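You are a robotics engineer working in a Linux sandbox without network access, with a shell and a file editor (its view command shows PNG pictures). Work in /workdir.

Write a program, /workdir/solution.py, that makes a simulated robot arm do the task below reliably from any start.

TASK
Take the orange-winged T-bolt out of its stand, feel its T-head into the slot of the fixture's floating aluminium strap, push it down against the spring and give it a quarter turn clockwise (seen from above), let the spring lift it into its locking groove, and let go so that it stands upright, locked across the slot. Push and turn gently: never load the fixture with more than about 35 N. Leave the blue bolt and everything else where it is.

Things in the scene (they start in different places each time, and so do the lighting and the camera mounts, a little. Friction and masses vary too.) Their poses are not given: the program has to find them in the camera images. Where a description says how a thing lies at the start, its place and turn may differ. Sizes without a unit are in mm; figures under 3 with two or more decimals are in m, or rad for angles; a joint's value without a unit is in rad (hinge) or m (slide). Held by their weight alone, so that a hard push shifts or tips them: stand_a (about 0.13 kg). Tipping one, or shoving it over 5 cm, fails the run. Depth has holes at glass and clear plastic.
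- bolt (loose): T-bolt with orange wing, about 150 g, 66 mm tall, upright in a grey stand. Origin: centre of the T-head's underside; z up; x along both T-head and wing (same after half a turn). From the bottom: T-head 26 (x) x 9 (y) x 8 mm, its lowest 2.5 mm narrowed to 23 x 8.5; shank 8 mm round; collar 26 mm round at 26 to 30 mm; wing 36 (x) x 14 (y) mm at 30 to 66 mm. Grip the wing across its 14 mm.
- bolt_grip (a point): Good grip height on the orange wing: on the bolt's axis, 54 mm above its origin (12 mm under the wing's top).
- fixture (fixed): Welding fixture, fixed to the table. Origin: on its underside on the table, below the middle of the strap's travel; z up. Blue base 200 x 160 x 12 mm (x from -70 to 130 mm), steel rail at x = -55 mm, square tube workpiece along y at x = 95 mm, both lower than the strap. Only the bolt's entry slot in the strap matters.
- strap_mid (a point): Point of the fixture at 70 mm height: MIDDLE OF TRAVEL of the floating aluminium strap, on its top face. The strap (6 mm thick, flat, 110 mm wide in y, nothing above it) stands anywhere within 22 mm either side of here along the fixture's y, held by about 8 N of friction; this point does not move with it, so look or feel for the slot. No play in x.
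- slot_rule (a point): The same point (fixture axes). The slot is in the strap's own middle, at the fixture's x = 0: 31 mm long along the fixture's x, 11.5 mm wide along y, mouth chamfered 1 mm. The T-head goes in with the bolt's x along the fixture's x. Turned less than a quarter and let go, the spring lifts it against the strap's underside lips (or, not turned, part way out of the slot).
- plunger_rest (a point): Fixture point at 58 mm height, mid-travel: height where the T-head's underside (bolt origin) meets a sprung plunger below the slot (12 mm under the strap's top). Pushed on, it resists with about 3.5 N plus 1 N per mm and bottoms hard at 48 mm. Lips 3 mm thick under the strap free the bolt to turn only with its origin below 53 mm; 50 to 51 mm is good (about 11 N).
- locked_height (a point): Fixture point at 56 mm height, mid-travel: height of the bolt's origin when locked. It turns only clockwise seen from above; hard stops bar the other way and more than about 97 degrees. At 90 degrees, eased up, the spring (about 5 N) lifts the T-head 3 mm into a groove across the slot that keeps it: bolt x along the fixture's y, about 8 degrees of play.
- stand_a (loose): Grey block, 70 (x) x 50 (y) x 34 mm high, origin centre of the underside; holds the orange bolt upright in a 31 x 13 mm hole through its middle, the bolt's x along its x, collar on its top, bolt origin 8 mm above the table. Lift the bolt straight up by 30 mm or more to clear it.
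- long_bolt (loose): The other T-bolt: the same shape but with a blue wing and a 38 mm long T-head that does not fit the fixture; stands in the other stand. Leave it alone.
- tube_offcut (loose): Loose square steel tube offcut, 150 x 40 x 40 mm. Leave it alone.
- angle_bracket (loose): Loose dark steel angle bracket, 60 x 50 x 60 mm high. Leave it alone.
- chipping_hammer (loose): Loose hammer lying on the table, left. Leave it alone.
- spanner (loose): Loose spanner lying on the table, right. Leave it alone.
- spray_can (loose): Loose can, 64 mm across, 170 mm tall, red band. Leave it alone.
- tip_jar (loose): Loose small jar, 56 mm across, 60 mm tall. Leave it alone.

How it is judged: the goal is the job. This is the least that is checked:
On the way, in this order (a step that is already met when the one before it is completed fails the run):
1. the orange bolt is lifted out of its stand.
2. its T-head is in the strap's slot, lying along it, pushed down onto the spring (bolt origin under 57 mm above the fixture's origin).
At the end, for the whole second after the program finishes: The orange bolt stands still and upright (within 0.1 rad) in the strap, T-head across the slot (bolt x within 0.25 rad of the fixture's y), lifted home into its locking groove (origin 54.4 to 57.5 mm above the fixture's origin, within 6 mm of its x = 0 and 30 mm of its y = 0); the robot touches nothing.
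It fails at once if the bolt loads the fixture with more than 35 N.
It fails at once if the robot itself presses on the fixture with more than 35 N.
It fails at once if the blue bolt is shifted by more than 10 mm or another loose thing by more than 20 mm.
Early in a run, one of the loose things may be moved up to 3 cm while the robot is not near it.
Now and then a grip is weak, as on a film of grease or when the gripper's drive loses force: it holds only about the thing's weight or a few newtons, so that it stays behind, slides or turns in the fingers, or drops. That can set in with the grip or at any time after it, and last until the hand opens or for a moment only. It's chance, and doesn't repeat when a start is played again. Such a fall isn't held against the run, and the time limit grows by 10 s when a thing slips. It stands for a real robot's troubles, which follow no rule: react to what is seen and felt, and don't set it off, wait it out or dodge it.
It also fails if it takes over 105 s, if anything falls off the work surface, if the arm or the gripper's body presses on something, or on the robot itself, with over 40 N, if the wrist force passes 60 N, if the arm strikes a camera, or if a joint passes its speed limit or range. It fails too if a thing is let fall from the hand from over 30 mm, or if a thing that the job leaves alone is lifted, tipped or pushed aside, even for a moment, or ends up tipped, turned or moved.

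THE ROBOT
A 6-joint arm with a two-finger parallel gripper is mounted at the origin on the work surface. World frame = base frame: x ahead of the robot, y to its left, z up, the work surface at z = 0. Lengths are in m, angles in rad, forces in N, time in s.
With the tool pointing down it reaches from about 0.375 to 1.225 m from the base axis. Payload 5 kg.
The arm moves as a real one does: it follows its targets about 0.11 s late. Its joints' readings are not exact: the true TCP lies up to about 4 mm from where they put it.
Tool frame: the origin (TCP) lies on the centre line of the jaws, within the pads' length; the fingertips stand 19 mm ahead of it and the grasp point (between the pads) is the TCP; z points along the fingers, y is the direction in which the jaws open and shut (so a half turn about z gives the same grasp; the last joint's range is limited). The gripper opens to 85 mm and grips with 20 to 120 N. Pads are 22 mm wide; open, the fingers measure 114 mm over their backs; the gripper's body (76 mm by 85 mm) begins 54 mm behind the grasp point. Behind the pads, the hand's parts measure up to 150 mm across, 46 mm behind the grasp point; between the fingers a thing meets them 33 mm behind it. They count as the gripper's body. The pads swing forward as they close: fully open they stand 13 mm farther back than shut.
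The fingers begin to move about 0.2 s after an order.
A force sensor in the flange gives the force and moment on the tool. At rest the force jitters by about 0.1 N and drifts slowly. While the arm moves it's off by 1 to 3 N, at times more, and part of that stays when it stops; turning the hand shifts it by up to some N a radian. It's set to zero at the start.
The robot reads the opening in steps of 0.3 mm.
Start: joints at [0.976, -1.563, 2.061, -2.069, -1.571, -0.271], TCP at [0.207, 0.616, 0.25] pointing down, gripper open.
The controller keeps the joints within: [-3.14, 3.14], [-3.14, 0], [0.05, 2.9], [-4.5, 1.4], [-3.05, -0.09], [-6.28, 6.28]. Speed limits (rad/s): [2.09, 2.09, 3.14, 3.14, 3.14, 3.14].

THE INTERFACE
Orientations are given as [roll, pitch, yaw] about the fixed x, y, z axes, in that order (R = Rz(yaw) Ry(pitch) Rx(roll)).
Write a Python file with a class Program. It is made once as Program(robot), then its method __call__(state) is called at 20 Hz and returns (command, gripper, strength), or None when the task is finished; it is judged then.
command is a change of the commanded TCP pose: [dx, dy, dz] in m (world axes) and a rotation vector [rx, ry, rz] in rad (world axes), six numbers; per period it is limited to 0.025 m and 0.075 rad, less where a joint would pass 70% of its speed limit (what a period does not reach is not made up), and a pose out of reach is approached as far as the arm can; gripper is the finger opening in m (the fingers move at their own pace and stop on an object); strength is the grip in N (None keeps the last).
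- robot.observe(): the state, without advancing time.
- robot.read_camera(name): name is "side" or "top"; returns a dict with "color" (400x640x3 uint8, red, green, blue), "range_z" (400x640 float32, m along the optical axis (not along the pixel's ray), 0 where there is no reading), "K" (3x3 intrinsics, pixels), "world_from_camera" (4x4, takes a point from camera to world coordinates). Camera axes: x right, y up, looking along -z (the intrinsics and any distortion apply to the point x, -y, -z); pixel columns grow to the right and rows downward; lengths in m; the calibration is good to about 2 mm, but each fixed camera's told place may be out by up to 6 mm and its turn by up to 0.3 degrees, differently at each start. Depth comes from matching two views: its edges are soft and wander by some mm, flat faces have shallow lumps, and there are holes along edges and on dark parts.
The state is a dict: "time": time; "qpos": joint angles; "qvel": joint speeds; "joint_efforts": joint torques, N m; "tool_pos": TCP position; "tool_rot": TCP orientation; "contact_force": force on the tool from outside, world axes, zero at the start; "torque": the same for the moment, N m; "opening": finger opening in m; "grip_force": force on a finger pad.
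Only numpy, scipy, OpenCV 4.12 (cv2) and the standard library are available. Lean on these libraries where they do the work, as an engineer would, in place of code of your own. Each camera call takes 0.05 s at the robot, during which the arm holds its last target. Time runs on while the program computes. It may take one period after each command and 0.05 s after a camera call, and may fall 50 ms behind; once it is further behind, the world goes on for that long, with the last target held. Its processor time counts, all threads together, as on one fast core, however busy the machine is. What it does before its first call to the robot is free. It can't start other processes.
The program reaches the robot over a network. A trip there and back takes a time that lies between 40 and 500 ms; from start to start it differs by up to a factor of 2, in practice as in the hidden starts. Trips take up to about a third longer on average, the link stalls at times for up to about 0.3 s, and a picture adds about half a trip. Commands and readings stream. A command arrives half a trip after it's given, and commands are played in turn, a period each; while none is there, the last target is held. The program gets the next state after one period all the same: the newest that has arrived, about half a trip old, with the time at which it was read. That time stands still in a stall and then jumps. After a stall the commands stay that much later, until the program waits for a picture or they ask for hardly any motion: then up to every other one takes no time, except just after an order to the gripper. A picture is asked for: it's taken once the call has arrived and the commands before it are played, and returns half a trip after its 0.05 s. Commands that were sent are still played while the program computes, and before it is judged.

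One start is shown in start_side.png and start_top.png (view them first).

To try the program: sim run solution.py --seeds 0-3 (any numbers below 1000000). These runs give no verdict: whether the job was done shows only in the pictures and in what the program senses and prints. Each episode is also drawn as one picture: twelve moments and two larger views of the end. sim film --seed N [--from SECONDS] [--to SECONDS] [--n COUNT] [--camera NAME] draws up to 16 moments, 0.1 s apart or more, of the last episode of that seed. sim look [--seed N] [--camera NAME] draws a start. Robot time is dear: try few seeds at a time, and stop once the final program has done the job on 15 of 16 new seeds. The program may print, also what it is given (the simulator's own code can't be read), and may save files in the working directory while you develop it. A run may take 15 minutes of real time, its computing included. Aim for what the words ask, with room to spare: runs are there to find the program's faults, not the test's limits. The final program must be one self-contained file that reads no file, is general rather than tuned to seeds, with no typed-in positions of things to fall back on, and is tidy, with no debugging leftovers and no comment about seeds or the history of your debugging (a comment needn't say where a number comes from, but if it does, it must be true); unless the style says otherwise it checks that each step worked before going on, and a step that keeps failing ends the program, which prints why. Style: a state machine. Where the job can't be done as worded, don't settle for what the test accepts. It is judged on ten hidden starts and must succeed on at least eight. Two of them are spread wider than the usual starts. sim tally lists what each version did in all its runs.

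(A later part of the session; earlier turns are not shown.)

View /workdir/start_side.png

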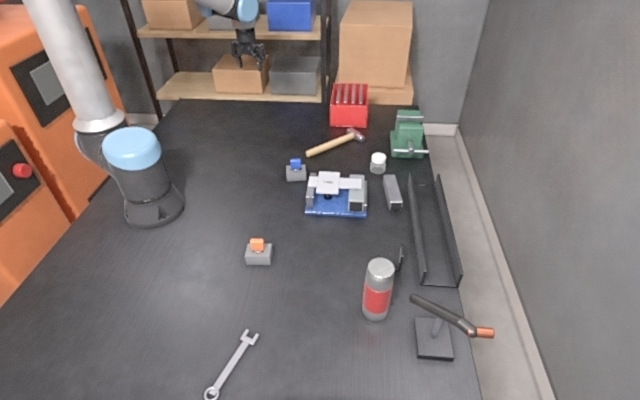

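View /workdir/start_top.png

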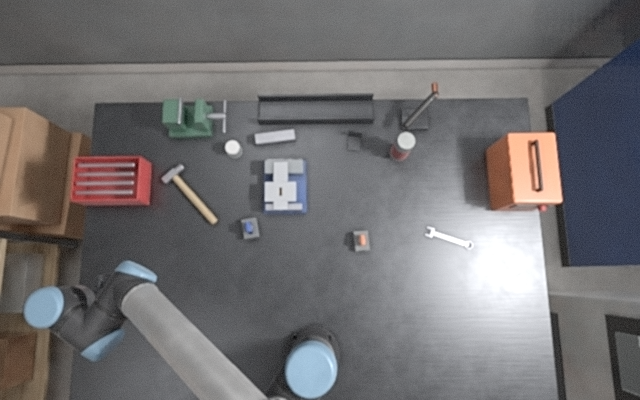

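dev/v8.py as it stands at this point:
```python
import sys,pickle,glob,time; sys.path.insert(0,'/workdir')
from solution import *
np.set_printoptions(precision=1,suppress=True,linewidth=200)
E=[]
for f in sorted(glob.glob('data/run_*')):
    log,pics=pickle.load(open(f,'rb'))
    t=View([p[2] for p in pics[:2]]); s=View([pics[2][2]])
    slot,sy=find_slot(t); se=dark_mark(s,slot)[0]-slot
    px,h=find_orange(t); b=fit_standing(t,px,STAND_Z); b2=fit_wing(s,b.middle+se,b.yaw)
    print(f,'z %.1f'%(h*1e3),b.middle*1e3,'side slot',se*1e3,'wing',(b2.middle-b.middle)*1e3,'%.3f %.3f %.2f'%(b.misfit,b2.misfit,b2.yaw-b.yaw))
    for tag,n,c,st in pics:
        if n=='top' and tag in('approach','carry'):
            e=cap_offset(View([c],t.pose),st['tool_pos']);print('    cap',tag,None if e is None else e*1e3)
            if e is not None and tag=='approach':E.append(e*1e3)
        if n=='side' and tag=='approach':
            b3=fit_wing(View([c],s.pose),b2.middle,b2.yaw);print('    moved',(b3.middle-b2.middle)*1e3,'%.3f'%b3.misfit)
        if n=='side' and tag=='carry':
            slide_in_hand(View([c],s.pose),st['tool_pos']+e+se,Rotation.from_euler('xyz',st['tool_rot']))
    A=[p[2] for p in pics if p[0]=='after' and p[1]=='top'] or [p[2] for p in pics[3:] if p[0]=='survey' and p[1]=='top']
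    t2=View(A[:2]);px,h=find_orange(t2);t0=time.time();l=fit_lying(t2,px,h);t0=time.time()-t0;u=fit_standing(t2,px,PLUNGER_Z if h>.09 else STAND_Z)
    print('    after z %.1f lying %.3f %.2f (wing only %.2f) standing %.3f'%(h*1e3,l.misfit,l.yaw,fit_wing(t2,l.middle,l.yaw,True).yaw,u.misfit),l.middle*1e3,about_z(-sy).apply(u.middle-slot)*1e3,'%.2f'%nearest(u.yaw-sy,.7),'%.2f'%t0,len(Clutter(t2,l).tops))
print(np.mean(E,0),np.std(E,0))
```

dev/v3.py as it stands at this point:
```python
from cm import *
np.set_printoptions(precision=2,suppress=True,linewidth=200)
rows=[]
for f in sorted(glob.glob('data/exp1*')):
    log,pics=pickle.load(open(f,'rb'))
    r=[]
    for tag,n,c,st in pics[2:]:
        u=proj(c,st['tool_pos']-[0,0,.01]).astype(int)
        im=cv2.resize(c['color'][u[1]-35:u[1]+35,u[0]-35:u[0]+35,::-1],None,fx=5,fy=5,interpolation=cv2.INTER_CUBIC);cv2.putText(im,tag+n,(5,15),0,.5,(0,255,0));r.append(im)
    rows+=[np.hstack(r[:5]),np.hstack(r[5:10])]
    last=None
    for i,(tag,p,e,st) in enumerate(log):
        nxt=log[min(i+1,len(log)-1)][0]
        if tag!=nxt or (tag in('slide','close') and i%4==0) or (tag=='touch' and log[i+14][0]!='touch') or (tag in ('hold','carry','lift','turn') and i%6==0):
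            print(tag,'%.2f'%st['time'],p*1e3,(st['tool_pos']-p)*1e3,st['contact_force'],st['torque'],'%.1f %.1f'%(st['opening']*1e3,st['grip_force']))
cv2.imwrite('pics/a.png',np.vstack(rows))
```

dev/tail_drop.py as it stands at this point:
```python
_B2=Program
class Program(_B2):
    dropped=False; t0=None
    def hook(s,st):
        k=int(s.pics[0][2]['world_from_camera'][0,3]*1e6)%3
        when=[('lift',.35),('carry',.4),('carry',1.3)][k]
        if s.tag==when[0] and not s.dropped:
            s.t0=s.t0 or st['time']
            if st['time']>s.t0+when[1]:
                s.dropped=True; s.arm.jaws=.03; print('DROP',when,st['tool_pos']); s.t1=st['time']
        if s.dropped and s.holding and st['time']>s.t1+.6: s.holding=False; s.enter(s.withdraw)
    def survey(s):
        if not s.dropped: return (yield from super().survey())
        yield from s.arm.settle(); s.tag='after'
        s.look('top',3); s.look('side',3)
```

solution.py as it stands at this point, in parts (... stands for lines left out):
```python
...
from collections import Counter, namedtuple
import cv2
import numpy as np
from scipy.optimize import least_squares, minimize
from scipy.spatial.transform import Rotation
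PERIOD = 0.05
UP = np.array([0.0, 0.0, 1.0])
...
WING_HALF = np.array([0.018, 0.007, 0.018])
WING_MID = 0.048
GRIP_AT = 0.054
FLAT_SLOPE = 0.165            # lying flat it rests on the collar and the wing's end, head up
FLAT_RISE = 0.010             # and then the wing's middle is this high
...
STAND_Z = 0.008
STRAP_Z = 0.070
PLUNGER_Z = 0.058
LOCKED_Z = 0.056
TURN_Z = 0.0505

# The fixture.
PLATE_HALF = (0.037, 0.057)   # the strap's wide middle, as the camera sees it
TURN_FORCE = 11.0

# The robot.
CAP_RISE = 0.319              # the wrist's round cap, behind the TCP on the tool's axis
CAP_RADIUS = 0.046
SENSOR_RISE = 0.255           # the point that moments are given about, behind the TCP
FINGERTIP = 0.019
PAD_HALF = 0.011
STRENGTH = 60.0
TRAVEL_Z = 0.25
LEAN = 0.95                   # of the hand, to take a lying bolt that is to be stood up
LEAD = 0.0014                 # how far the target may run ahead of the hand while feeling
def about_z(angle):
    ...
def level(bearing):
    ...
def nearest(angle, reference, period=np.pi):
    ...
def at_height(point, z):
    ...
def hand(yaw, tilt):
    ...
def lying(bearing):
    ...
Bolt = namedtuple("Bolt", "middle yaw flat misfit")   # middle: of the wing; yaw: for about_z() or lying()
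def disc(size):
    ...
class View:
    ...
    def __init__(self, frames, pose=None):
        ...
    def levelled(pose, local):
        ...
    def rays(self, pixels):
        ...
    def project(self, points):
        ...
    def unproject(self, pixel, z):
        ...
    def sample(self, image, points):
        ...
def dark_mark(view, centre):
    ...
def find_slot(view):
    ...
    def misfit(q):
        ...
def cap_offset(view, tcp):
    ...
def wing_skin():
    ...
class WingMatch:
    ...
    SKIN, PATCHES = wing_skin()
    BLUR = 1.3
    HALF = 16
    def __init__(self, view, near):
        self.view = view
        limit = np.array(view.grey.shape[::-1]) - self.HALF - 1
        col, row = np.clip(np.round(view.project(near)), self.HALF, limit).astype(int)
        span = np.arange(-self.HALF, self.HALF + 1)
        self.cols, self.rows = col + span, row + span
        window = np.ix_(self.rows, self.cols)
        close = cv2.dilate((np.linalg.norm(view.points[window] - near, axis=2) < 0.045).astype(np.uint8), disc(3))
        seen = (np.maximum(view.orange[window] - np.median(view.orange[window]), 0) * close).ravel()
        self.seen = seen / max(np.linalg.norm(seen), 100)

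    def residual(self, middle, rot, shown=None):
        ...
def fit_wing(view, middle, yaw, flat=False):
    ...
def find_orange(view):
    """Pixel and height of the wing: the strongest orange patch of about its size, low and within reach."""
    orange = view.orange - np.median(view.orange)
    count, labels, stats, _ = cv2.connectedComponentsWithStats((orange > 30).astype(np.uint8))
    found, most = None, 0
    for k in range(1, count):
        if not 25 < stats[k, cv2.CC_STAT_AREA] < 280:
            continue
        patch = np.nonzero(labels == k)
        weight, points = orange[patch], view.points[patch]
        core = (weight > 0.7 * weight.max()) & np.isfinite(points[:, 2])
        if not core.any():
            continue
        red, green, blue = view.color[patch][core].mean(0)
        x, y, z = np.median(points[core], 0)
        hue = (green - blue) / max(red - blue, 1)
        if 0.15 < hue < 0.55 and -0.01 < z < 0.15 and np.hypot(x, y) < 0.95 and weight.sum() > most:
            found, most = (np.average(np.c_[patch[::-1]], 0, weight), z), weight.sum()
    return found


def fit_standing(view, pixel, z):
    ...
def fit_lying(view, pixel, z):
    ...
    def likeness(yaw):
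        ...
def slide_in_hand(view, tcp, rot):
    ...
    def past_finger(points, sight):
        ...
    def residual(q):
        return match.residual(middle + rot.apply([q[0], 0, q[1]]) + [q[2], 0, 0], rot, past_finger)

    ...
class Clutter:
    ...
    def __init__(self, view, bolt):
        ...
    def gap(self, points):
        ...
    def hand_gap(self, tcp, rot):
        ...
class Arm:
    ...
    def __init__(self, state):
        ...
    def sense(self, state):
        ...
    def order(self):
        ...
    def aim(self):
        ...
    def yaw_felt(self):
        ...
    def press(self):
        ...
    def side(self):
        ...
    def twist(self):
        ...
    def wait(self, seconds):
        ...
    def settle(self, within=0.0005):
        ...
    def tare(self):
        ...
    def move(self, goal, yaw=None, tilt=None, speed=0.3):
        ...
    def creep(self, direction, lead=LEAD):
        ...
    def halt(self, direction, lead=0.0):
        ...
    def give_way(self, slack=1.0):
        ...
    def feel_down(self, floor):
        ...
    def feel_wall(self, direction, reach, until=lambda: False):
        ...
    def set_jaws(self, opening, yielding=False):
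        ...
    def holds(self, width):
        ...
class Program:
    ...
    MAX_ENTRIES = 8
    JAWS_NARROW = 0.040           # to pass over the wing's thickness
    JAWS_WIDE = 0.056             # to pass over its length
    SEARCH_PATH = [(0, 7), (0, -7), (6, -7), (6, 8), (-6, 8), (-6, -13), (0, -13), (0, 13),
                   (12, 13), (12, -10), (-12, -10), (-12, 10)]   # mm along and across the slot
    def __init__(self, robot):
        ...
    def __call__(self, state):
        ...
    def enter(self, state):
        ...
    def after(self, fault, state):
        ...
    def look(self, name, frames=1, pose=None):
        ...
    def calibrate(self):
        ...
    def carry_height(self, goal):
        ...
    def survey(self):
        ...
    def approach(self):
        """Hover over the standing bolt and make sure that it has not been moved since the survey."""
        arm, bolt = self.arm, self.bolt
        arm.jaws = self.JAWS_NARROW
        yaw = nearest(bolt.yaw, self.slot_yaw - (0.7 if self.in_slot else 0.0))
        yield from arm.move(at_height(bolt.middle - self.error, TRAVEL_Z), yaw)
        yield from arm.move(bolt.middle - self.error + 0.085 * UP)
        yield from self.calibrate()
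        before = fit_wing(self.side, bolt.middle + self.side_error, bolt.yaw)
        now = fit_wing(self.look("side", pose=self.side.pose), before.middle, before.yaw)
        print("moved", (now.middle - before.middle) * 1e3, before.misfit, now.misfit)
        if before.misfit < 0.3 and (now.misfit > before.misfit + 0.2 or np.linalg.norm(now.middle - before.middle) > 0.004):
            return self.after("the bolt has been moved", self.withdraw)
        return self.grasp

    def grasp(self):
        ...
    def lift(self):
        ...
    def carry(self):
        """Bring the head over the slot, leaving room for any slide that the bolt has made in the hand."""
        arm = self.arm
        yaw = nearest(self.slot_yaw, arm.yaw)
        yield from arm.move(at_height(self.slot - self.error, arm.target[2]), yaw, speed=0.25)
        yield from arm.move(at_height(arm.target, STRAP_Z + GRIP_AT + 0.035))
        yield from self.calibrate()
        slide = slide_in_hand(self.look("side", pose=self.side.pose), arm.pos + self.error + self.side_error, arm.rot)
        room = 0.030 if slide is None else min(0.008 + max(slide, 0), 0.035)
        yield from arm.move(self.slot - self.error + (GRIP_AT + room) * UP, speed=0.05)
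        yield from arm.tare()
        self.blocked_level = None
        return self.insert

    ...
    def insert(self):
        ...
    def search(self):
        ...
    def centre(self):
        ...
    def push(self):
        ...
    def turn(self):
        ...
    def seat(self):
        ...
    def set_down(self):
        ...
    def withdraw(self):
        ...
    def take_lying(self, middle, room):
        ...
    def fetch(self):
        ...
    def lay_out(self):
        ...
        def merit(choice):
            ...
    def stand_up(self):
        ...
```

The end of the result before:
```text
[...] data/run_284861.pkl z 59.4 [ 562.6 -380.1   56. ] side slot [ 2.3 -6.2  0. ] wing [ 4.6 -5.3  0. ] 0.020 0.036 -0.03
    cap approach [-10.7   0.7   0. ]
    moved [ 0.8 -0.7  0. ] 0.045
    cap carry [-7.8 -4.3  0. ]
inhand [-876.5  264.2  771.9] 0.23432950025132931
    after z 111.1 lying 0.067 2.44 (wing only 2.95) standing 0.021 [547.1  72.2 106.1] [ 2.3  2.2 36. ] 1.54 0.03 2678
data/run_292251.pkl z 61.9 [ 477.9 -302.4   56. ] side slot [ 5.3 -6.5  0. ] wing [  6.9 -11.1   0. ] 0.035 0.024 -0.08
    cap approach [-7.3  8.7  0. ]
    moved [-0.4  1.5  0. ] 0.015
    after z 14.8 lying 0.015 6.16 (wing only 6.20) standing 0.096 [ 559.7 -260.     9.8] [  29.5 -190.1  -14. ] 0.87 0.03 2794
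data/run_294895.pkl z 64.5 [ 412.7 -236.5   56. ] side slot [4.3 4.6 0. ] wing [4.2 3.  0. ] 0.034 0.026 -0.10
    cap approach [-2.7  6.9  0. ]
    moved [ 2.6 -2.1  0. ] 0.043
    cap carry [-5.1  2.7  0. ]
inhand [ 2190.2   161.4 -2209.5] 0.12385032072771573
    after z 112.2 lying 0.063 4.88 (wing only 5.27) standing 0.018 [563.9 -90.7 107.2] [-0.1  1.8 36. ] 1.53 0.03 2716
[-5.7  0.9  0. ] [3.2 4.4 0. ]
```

```bash
cd /workdir; python3 - <<'E'
s=open('solution.py').read()
s=s.replace("CAP_RADIUS = 0.046","CAP_RADIUS = 0.0425")
s=s.replace("""        close = cv2.dilate((np.linalg.norm(view.points[window] - near, axis=2) < 0.045).astype(np.uint8), disc(3))
        seen = (np.maximum(view.orange[window] - np.median(view.orange[window]), 0) * close).ravel()
""","""        close = cv2.dilate((np.linalg.norm(view.points[window] - near, axis=2) < 0.06).astype(np.uint8), disc(7))
        red, green, blue = np.moveaxis(view.color[window], 2, 0)
        seen = red - blue - 1.5 * np.maximum(green - blue - 0.35 * np.maximum(red - blue, 0), 0)   # tan counts for less
        seen = (np.maximum(seen - np.median(seen), 0) * close).ravel()
""")
s=s.replace("""        return match.residual(middle + rot.apply([q[0], 0, q[1]]) + [q[2], 0, 0], rot, past_finger)
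""","""        \"\"\"q: the wing's offset along the pads, its slide, and the camera's error across its view.\"\"\"
        drawn = match.residual(middle + rot.apply([q[0], 0, q[1]]) + [q[2], 0, 0], rot, past_finger)
        return np.r_[drawn, q[0] * 40, q[2] * 40]
""")
open('solution.py','w').write(s)
E
python3 dev/v8.py | grep -v after
cat > dev/v9.py <<'E'
import sys,pickle,glob,time; sys.path.insert(0,'/workdir')
from solution import *
ims=[];i2=[]
for f in sorted(glob.glob('data/run_*')):
    log,pics=pickle.load(open(f,'rb'))
    t=View([p[2] for p in pics[:2]]); s=View([pics[2][2]])
    if len(ims)<4:
        c=Clutter(t,fit_standing(t,*find_orange(t)[:1],STAND_Z)); im=t.color[...,::-1].astype('u1').copy()
        for u in t.project(c.tops).astype(int): cv2.circle(im,tuple(u),0,(0,255,0))
        ims.append(im)
    for tag,n,c,st in pics:
        if n=='side' and tag=='carry':
            v=View([c],s.pose);m=WingMatch(v,st['tool_pos']-.014*UP);w=np.ix_(m.rows,m.cols)
            i2.append(np.vstack([cv2.resize(v.color[w][...,::-1].astype('u1'),(256,256),interpolation=0),cv2.resize(np.dstack([(m.seen.reshape(33,33)/m.seen.max()*255).astype('u1')]*3),(256,256),interpolation=0)]))
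cv2.imwrite('pics/a.png',np.vstack([np.hstack(ims[:2]),np.hstack(ims[2:]),np.hstack(i2[:5])]))
E
python3 dev/v9.py
```

View /workdir/pics/a.png

```text
data/run_253033.pkl z 62.2 [ 523.7 -378.7   56. ] side slot [1.7 3.3 0. ] wing [0.4 3.3 0. ] 0.019 0.026 -0.11
    cap approach [-3.6 -1.1  0. ]
    moved [-0.   0.6  0. ] 0.017
data/run_263821.pkl z 61.1 [559.8 329.8  56. ] side slot [0.4 6.  0. ] wing [ 2.1 11.2  0. ] 0.012 0.041 0.29
    cap approach [-11.1   1.7   0. ]
    moved [0.2 5.5 0. ] 0.020
data/run_264519.pkl z 66.4 [ 409.1 -190.7   56. ] side slot [0.1 6.3 0. ] wing [0.7 8.2 0. ] 0.029 0.028 0.10
    cap approach [-2.9 -2.4  0. ]
    moved [-0.2 -1.6  0. ] 0.019
data/run_265990.pkl z 60.6 [ 558.2 -184.2   56. ] side slot [1.6 6.2 0. ] wing [1.9 4.7 0. ] 0.054 0.018 -0.02
    cap approach [0.7 0.4 0. ]
    moved [0.1 0.4 0. ] 0.015
    cap carry [1.5 0.5 0. ]
inhand [-1.7  2.6 -1.7] 0.20435826381875874
data/run_268142.pkl z 64.6 [497.9 244.8  56. ] side slot [-0.1 -4.7  0. ] wing [-1.4 -4.7  0. ] 0.022 0.019 -0.12
    cap approach [-0.1 -3.7  0. ]
    moved [-0.1 -0.1  0. ] 0.020
    cap carry [-3.9 -6.   0. ]
inhand [-1.8  4.3 -1.9] 0.1630583469573224
data/run_272010.pkl z 63.9 [343.7 328.8  56. ] side slot [-0.8  2.4  0. ] wing [-5.3  0.6  0. ] 0.022 0.024 -0.05
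    cap approach [-3.1 -0.8  0. ]
    moved [ 1.3 -2.5  0. ] 0.035
    cap carry [-3.1  0.6  0. ]
inhand [-1.9  5.2 -1.9] 0.1916563907334583
data/run_276483.pkl z 61.0 [ 565.8 -355.4   56. ] side slot [-2.3  3.4  0. ] wing [-1.3  1.1  0. ] 0.051 0.036 0.06
    cap approach [-6.5 -0.5  0. ]
    moved [-0.1  0.5  0. ] 0.018
data/run_279523.pkl z 63.3 [435.8 313.2  56. ] side slot [ 2.8 -3.2  0. ] wing [ 1.7 -3.6  0. ] 0.027 0.015 0.04
    cap approach [-7.2  0.3  0. ]
    moved [ 0.3 -1.   0. ] 0.015
data/run_282910.pkl z 65.1 [421.7 336.1  56. ] side slot [-6.9  1.6  0. ] wing [-11.7  -0.6   0. ] 0.050 0.022 0.06
    cap approach [1.9 5.7 0. ]
    moved [1.1 1.7 0. ] 0.016
data/run_284861.pkl z 59.4 [ 562.7 -380.1   56. ] side slot [ 2.3 -6.2  0. ] wing [ 4.3 -2.7  0. ] 0.022 0.016 -0.06
    cap approach [-7.5 -2.6  0. ]
    moved [ 1.  -1.4  0. ] 0.027
    cap carry [-4.3 -1.8  0. ]
inhand [-0.5  2.6 -0.7] 0.18824002807795
data/run_292251.pkl z 61.9 [ 477.9 -302.4   56. ] side slot [ 5.3 -6.5  0. ] wing [ 5.8 -8.9  0. ] 0.036 0.014 -0.10
    cap approach [-4.9  5.2  0. ]
    moved [0.2 0.2 0. ] 0.012
data/run_294895.pkl z 64.5 [ 412.7 -236.5   56. ] side slot [4.3 4.6 0. ] wing [3.1 6.1 0. ] 0.035 0.013 -0.07
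    cap approach [-0.  4.  0.]
    moved [ 1.5 -1.6  0. ] 0.017
    cap carry [-1.2  2.1  0. ]
inhand [-1.8  4.2 -1.8] 0.11015570827449557
[-3.7  0.5  0. ] [3.7 2.9 0. ]
```

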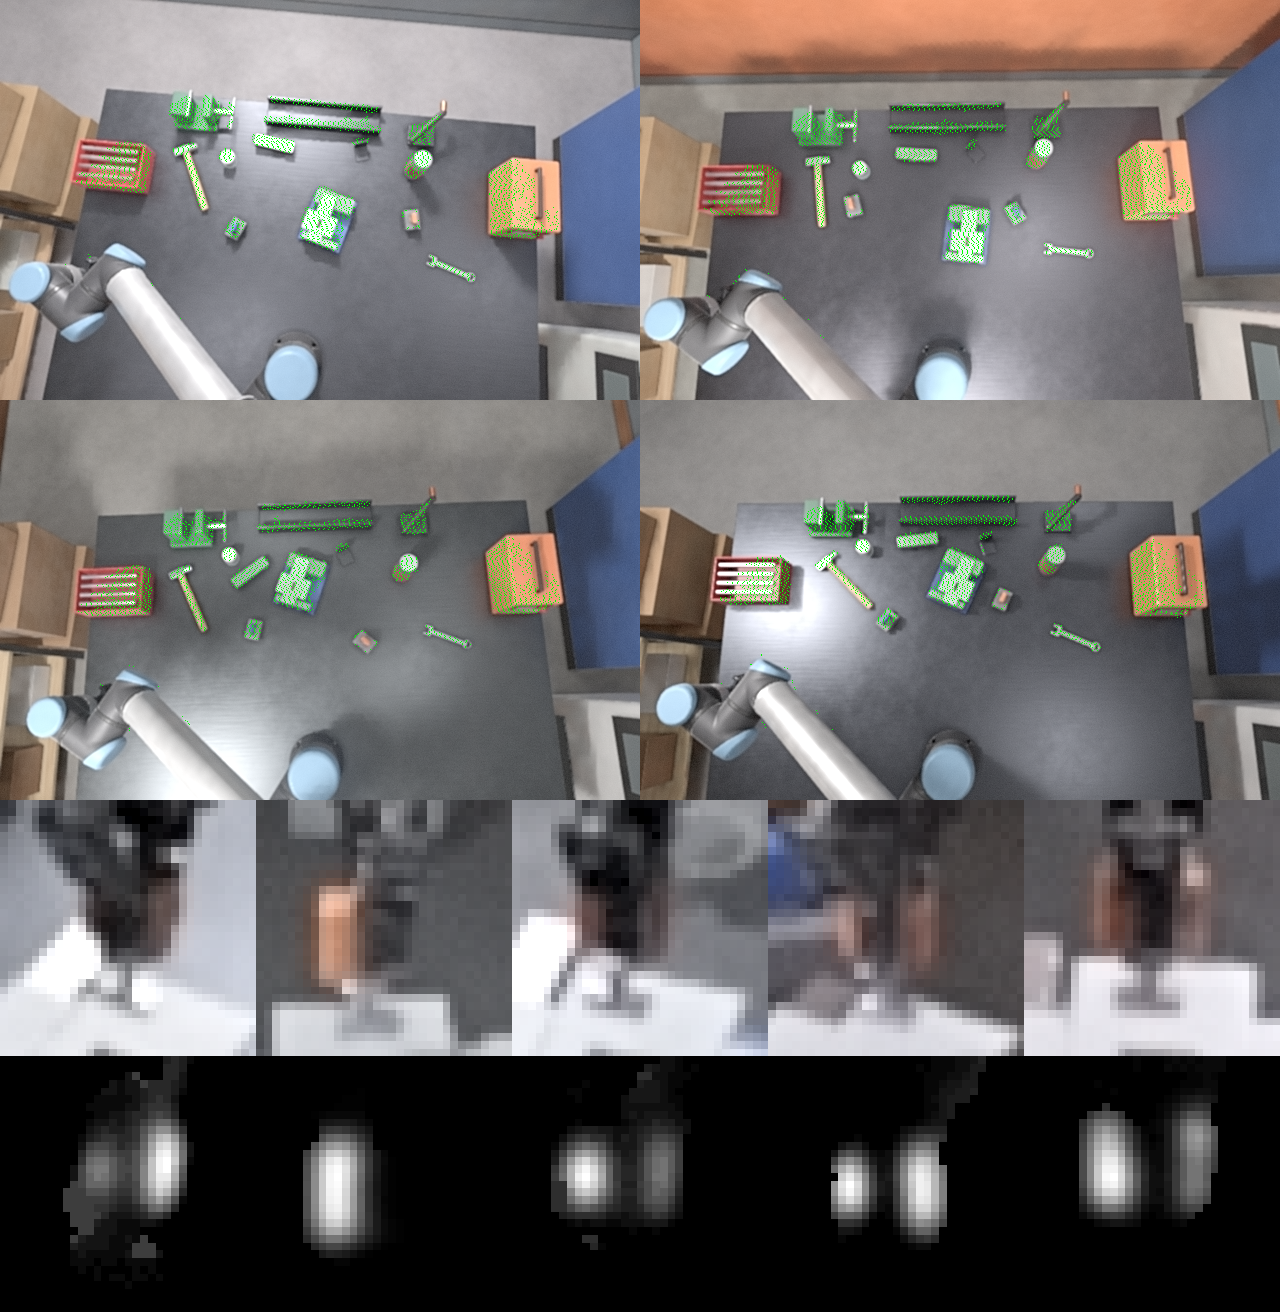

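```bash
cd /workdir; python3 - <<'E'
s=open('solution.py').read()
s=s.replace("min(0.008 + max(slide, 0), 0.035)","np.clip(0.005 + slide, 0.007, 0.035)")
s=s.replace("""        if before.misfit < 0.3 and (now.misfit > before.misfit + 0.2 or np.linalg.norm(now.middle - before.middle) > 0.004):
""","""        allowed = 0.005 * self.entries["approach"]     # grows, as the hand's shadow can feign a small shift
        if before.misfit < 0.3 and (now.misfit > before.misfit + 0.2
                                    or np.linalg.norm(now.middle - before.middle) > allowed):
""")
s=s.replace("orange = view.orange - np.median(view.orange)\n","orange = view.orange - np.median(view.orange[abs(view.points[..., 2]) < 0.01])\n")
open('solution.py','w').write(s)
s=open('dev/tail_drop.py').read()
s=s[:s.index("        if s.dropped and s.holding")]+"        if s.dropped and s.t1 and st['time']>s.t1+.3: s.arm.jaws=0.0; s.t1=None\n"
open('dev/tail_drop.py','w').write(s)
open('dev/tail_probe.py','w').write('''
_B2=Program
class Program(_B2):
    def push(s):
        s.tag='truth'; arm=s.arm; arm.halt(-UP)
        yield from arm.move(at_height(arm.target,s.plunger_level+.003)); yield from arm.settle()
        for d in about_z(s.slot_yaw).as_matrix().T[:2]:
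            far=yield from arm.feel_wall(d,.008); near=yield from arm.feel_wall(-d,.008)
            mid=(far-near)/2; yield from arm.move(arm.target+d*(mid-arm.target@d)); yield from arm.settle(); yield from arm.wait(.3)
            print('TRUTH gap %.2f off %.2f'%((far+near)*1e3,(mid-(s.slot-s.error)@d)*1e3))
        s.tag='push'
        return (yield from super().push())
    def seat(s):
        r=yield from super().seat()
        s.tag='truth2'; arm=s.arm
        arm.target=arm.target-.0008*UP; yield from arm.wait(.5); arm.zero[3:]=arm.wrench[3:]
        d=about_z(s.slot_yaw).as_matrix()[:,0]; st=arm.target@d
        far=yield from arm.feel_wall(d,.005); near=yield from arm.feel_wall(-d,.008)
        if far and near:
            mid=(far-near)/2; print('GROOVE gap %.2f off %.2f vs start %.2f'%((far+near)*1e3,(mid-(s.slot-s.error)@d)*1e3,(mid-st)*1e3))
        else: print('GROOVE',far,near)
        return None
''')
E
cat solution.py dev/tail.py dev/tail_probe.py > dev/run.py; sim run dev/run.py --seeds 14-17;  cat solution.py dev/tail.py dev/tail_drop.py > dev/run2.py; sim run dev/run2.py --seeds 6-7
```

```text
seed 14: stopped at 0.64 s: the program stopped with an error, or used up its computing time (0.64 s, 0.06 s of it while the program computed)
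  peaks (forces smoothed over 0.04 s; joint_speed as a share of its limit): {'wrist_N': 0.03, 'joint_speed': 0.0}
  printed:
    Traceback (most recent call last):
      File "/workdir/dev/run.py", line 930, in __call__
        s.log.append(dict(tag=s.tag,st=st,target=a.target.copy(),yaw=heading(a.aim),press=a.press,side=a.side,twist=a.twist))
                                                                     ^^^^^^^
    NameError: name 'heading' is not defined
      0.0 s  survey
    slot [ 464.408  -125.4941   70.    ] 0.3659970205645233 [-2.0683 -7.2719  0.    ] 0.0634336242869884 [Bolt(middle=array([0.5712, 0.2423, 0.056 ]), yaw=np.float64(2.8922263961047188), flat=False, misfit=np.float64(0.01573661935741005))]
      0.6 s  approach
seed 15: stopped at 0.82 s: the program stopped with an error, or used up its computing time (0.82 s, 0.05 s of it while the program computed)
  peaks (forces smoothed over 0.04 s; joint_speed as a share of its limit): {'wrist_N': 0.03, 'joint_speed': 0.0}
  printed:
    Traceback (most recent call last):
      File "/workdir/dev/run.py", line 930, in __call__
        s.log.append(dict(tag=s.tag,st=st,target=a.target.copy(),yaw=heading(a.aim),press=a.press,side=a.side,twist=a.twist))
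                                                                     ^^^^^^^
    NameError: name 'heading' is not defined
      0.0 s  survey
    slot [651.3203  20.6909  70.    ] -0.4514413792987629 [-3.3512  1.4366  0.    ] 0.06137542369207383 [Bolt(middle=array([0.5048, 0.1965, 0.056 ]), yaw=np.float64(-0.05361085539280353), flat=False, misfit=np.float64(0.02328638962389528))]
      0.8 s  approach
seed 16: stopped at 0.87 s: the program stopped with an error, or used up its computing time (0.87 s, 0.06 s of it while the program computed)
  peaks (forces smoothed over 0.04 s; joint_speed as a share of its limit): {'wrist_N': 0.03, 'joint_speed': 0.0}
  printed:
    Traceback (most recent call last):
      File "/workdir/dev/run.py", line 930, in __call__
        s.log.append(dict(tag=s.tag,st=st,target=a.target.copy(),yaw=heading(a.aim),press=a.press,side=a.side,twist=a.twist))
                                                                     ^^^^^^^
    NameError: name 'heading' is not defined
      0.0 s  survey
    slot [573.8979  14.185   70.    ] -0.15523769398706788 [ 7.5436 -9.8973  0.    ] 0.06801293325243096 [Bolt(middle=array([ 0.4931, -0.2519,  0.056 ]), yaw=np.float64(0.7239139724263931), flat=False, misfit=np.float64(0.016621176880214385))]
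      0.8 s  approach
seed 17: stopped at 0.62 s: the program stopped with an error, or used up its computing time (0.62 s, 0.05 s of it while the program computed)
  peaks (forces smoothed over 0.04 s; joint_speed as a share of its limit): {'wrist_N': 0.03, 'joint_speed': 0.0}
  printed:
    Traceback (most recent call last):
      File "/workdir/dev/run.py", line 930, in __call__
        s.log.append(dict(tag=s.tag,st=st,target=a.target.copy(),yaw=heading(a.aim),press=a.press,side=a.side,twist=a.twist))
                                                                     ^^^^^^^
    NameError: name 'heading' is not defined
      0.0 s  survey
    slot [534.586  -47.7021  70.    ] -0.13211175878120968 [1.6838 1.3526 0.    ] 0.06418112678933019 [Bolt(middle=array([0.4514, 0.3278, 0.056 ]), yaw=np.float64(0.08677955328471193), flat=False, misfit=np.float64(0.02708746850425667))]
      0.6 s  approach
4 run
seed 6: stopped at 0.62 s: the program stopped with an error, or used up its computing time (0.62 s)
  peaks (forces smoothed over 0.04 s; joint_speed as a share of its limit): {'wrist_N': 0.03, 'joint_speed': 0.0}
  printed:
    Traceback (most recent call last):
      File "/workdir/dev/run2.py", line 930, in __call__
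        s.log.append(dict(tag=s.tag,st=st,target=a.target.copy(),yaw=heading(a.aim),press=a.press,side=a.side,twist=a.twist))
                                                                     ^^^^^^^
    NameError: name 'heading' is not defined
      0.0 s  survey
    slot [420.0043 -82.2932  70.    ] -0.11822944913708339 [0.5811 5.6197 0.    ] 0.061062336696255715 [Bolt(middle=array([0.5598, 0.3298, 0.056 ]), yaw=np.float64(0.19868406410764064), flat=False, misfit=np.float64(0.012328630059006676))]
      0.6 s  approach
seed 7: stopped at 0.99 s: the program stopped with an error, or used up its computing time (0.99 s)
  peaks (forces smoothed over 0.04 s; joint_speed as a share of its limit): {'wrist_N': 0.03, 'joint_speed': 0.0}
  printed:
    Traceback (most recent call last):
      File "/workdir/dev/run2.py", line 930, in __call__
        s.log.append(dict(tag=s.tag,st=st,target=a.target.copy(),yaw=heading(a.aim),press=a.press,side=a.side,twist=a.twist))
                                                                     ^^^^^^^
    NameError: name 'heading' is not defined
      0.0 s  survey
    slot [472.3847 -42.3709  70.    ] -0.2706804362506985 [1.7443 3.2974 0.    ] 0.06212025690281475 [Bolt(middle=array([ 0.5237, -0.3787,  0.056 ]), yaw=np.float64(0.23703463370171457), flat=False, misfit=np.float64(0.019278919237323035))]
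      0.9 s  approach
2 run
```

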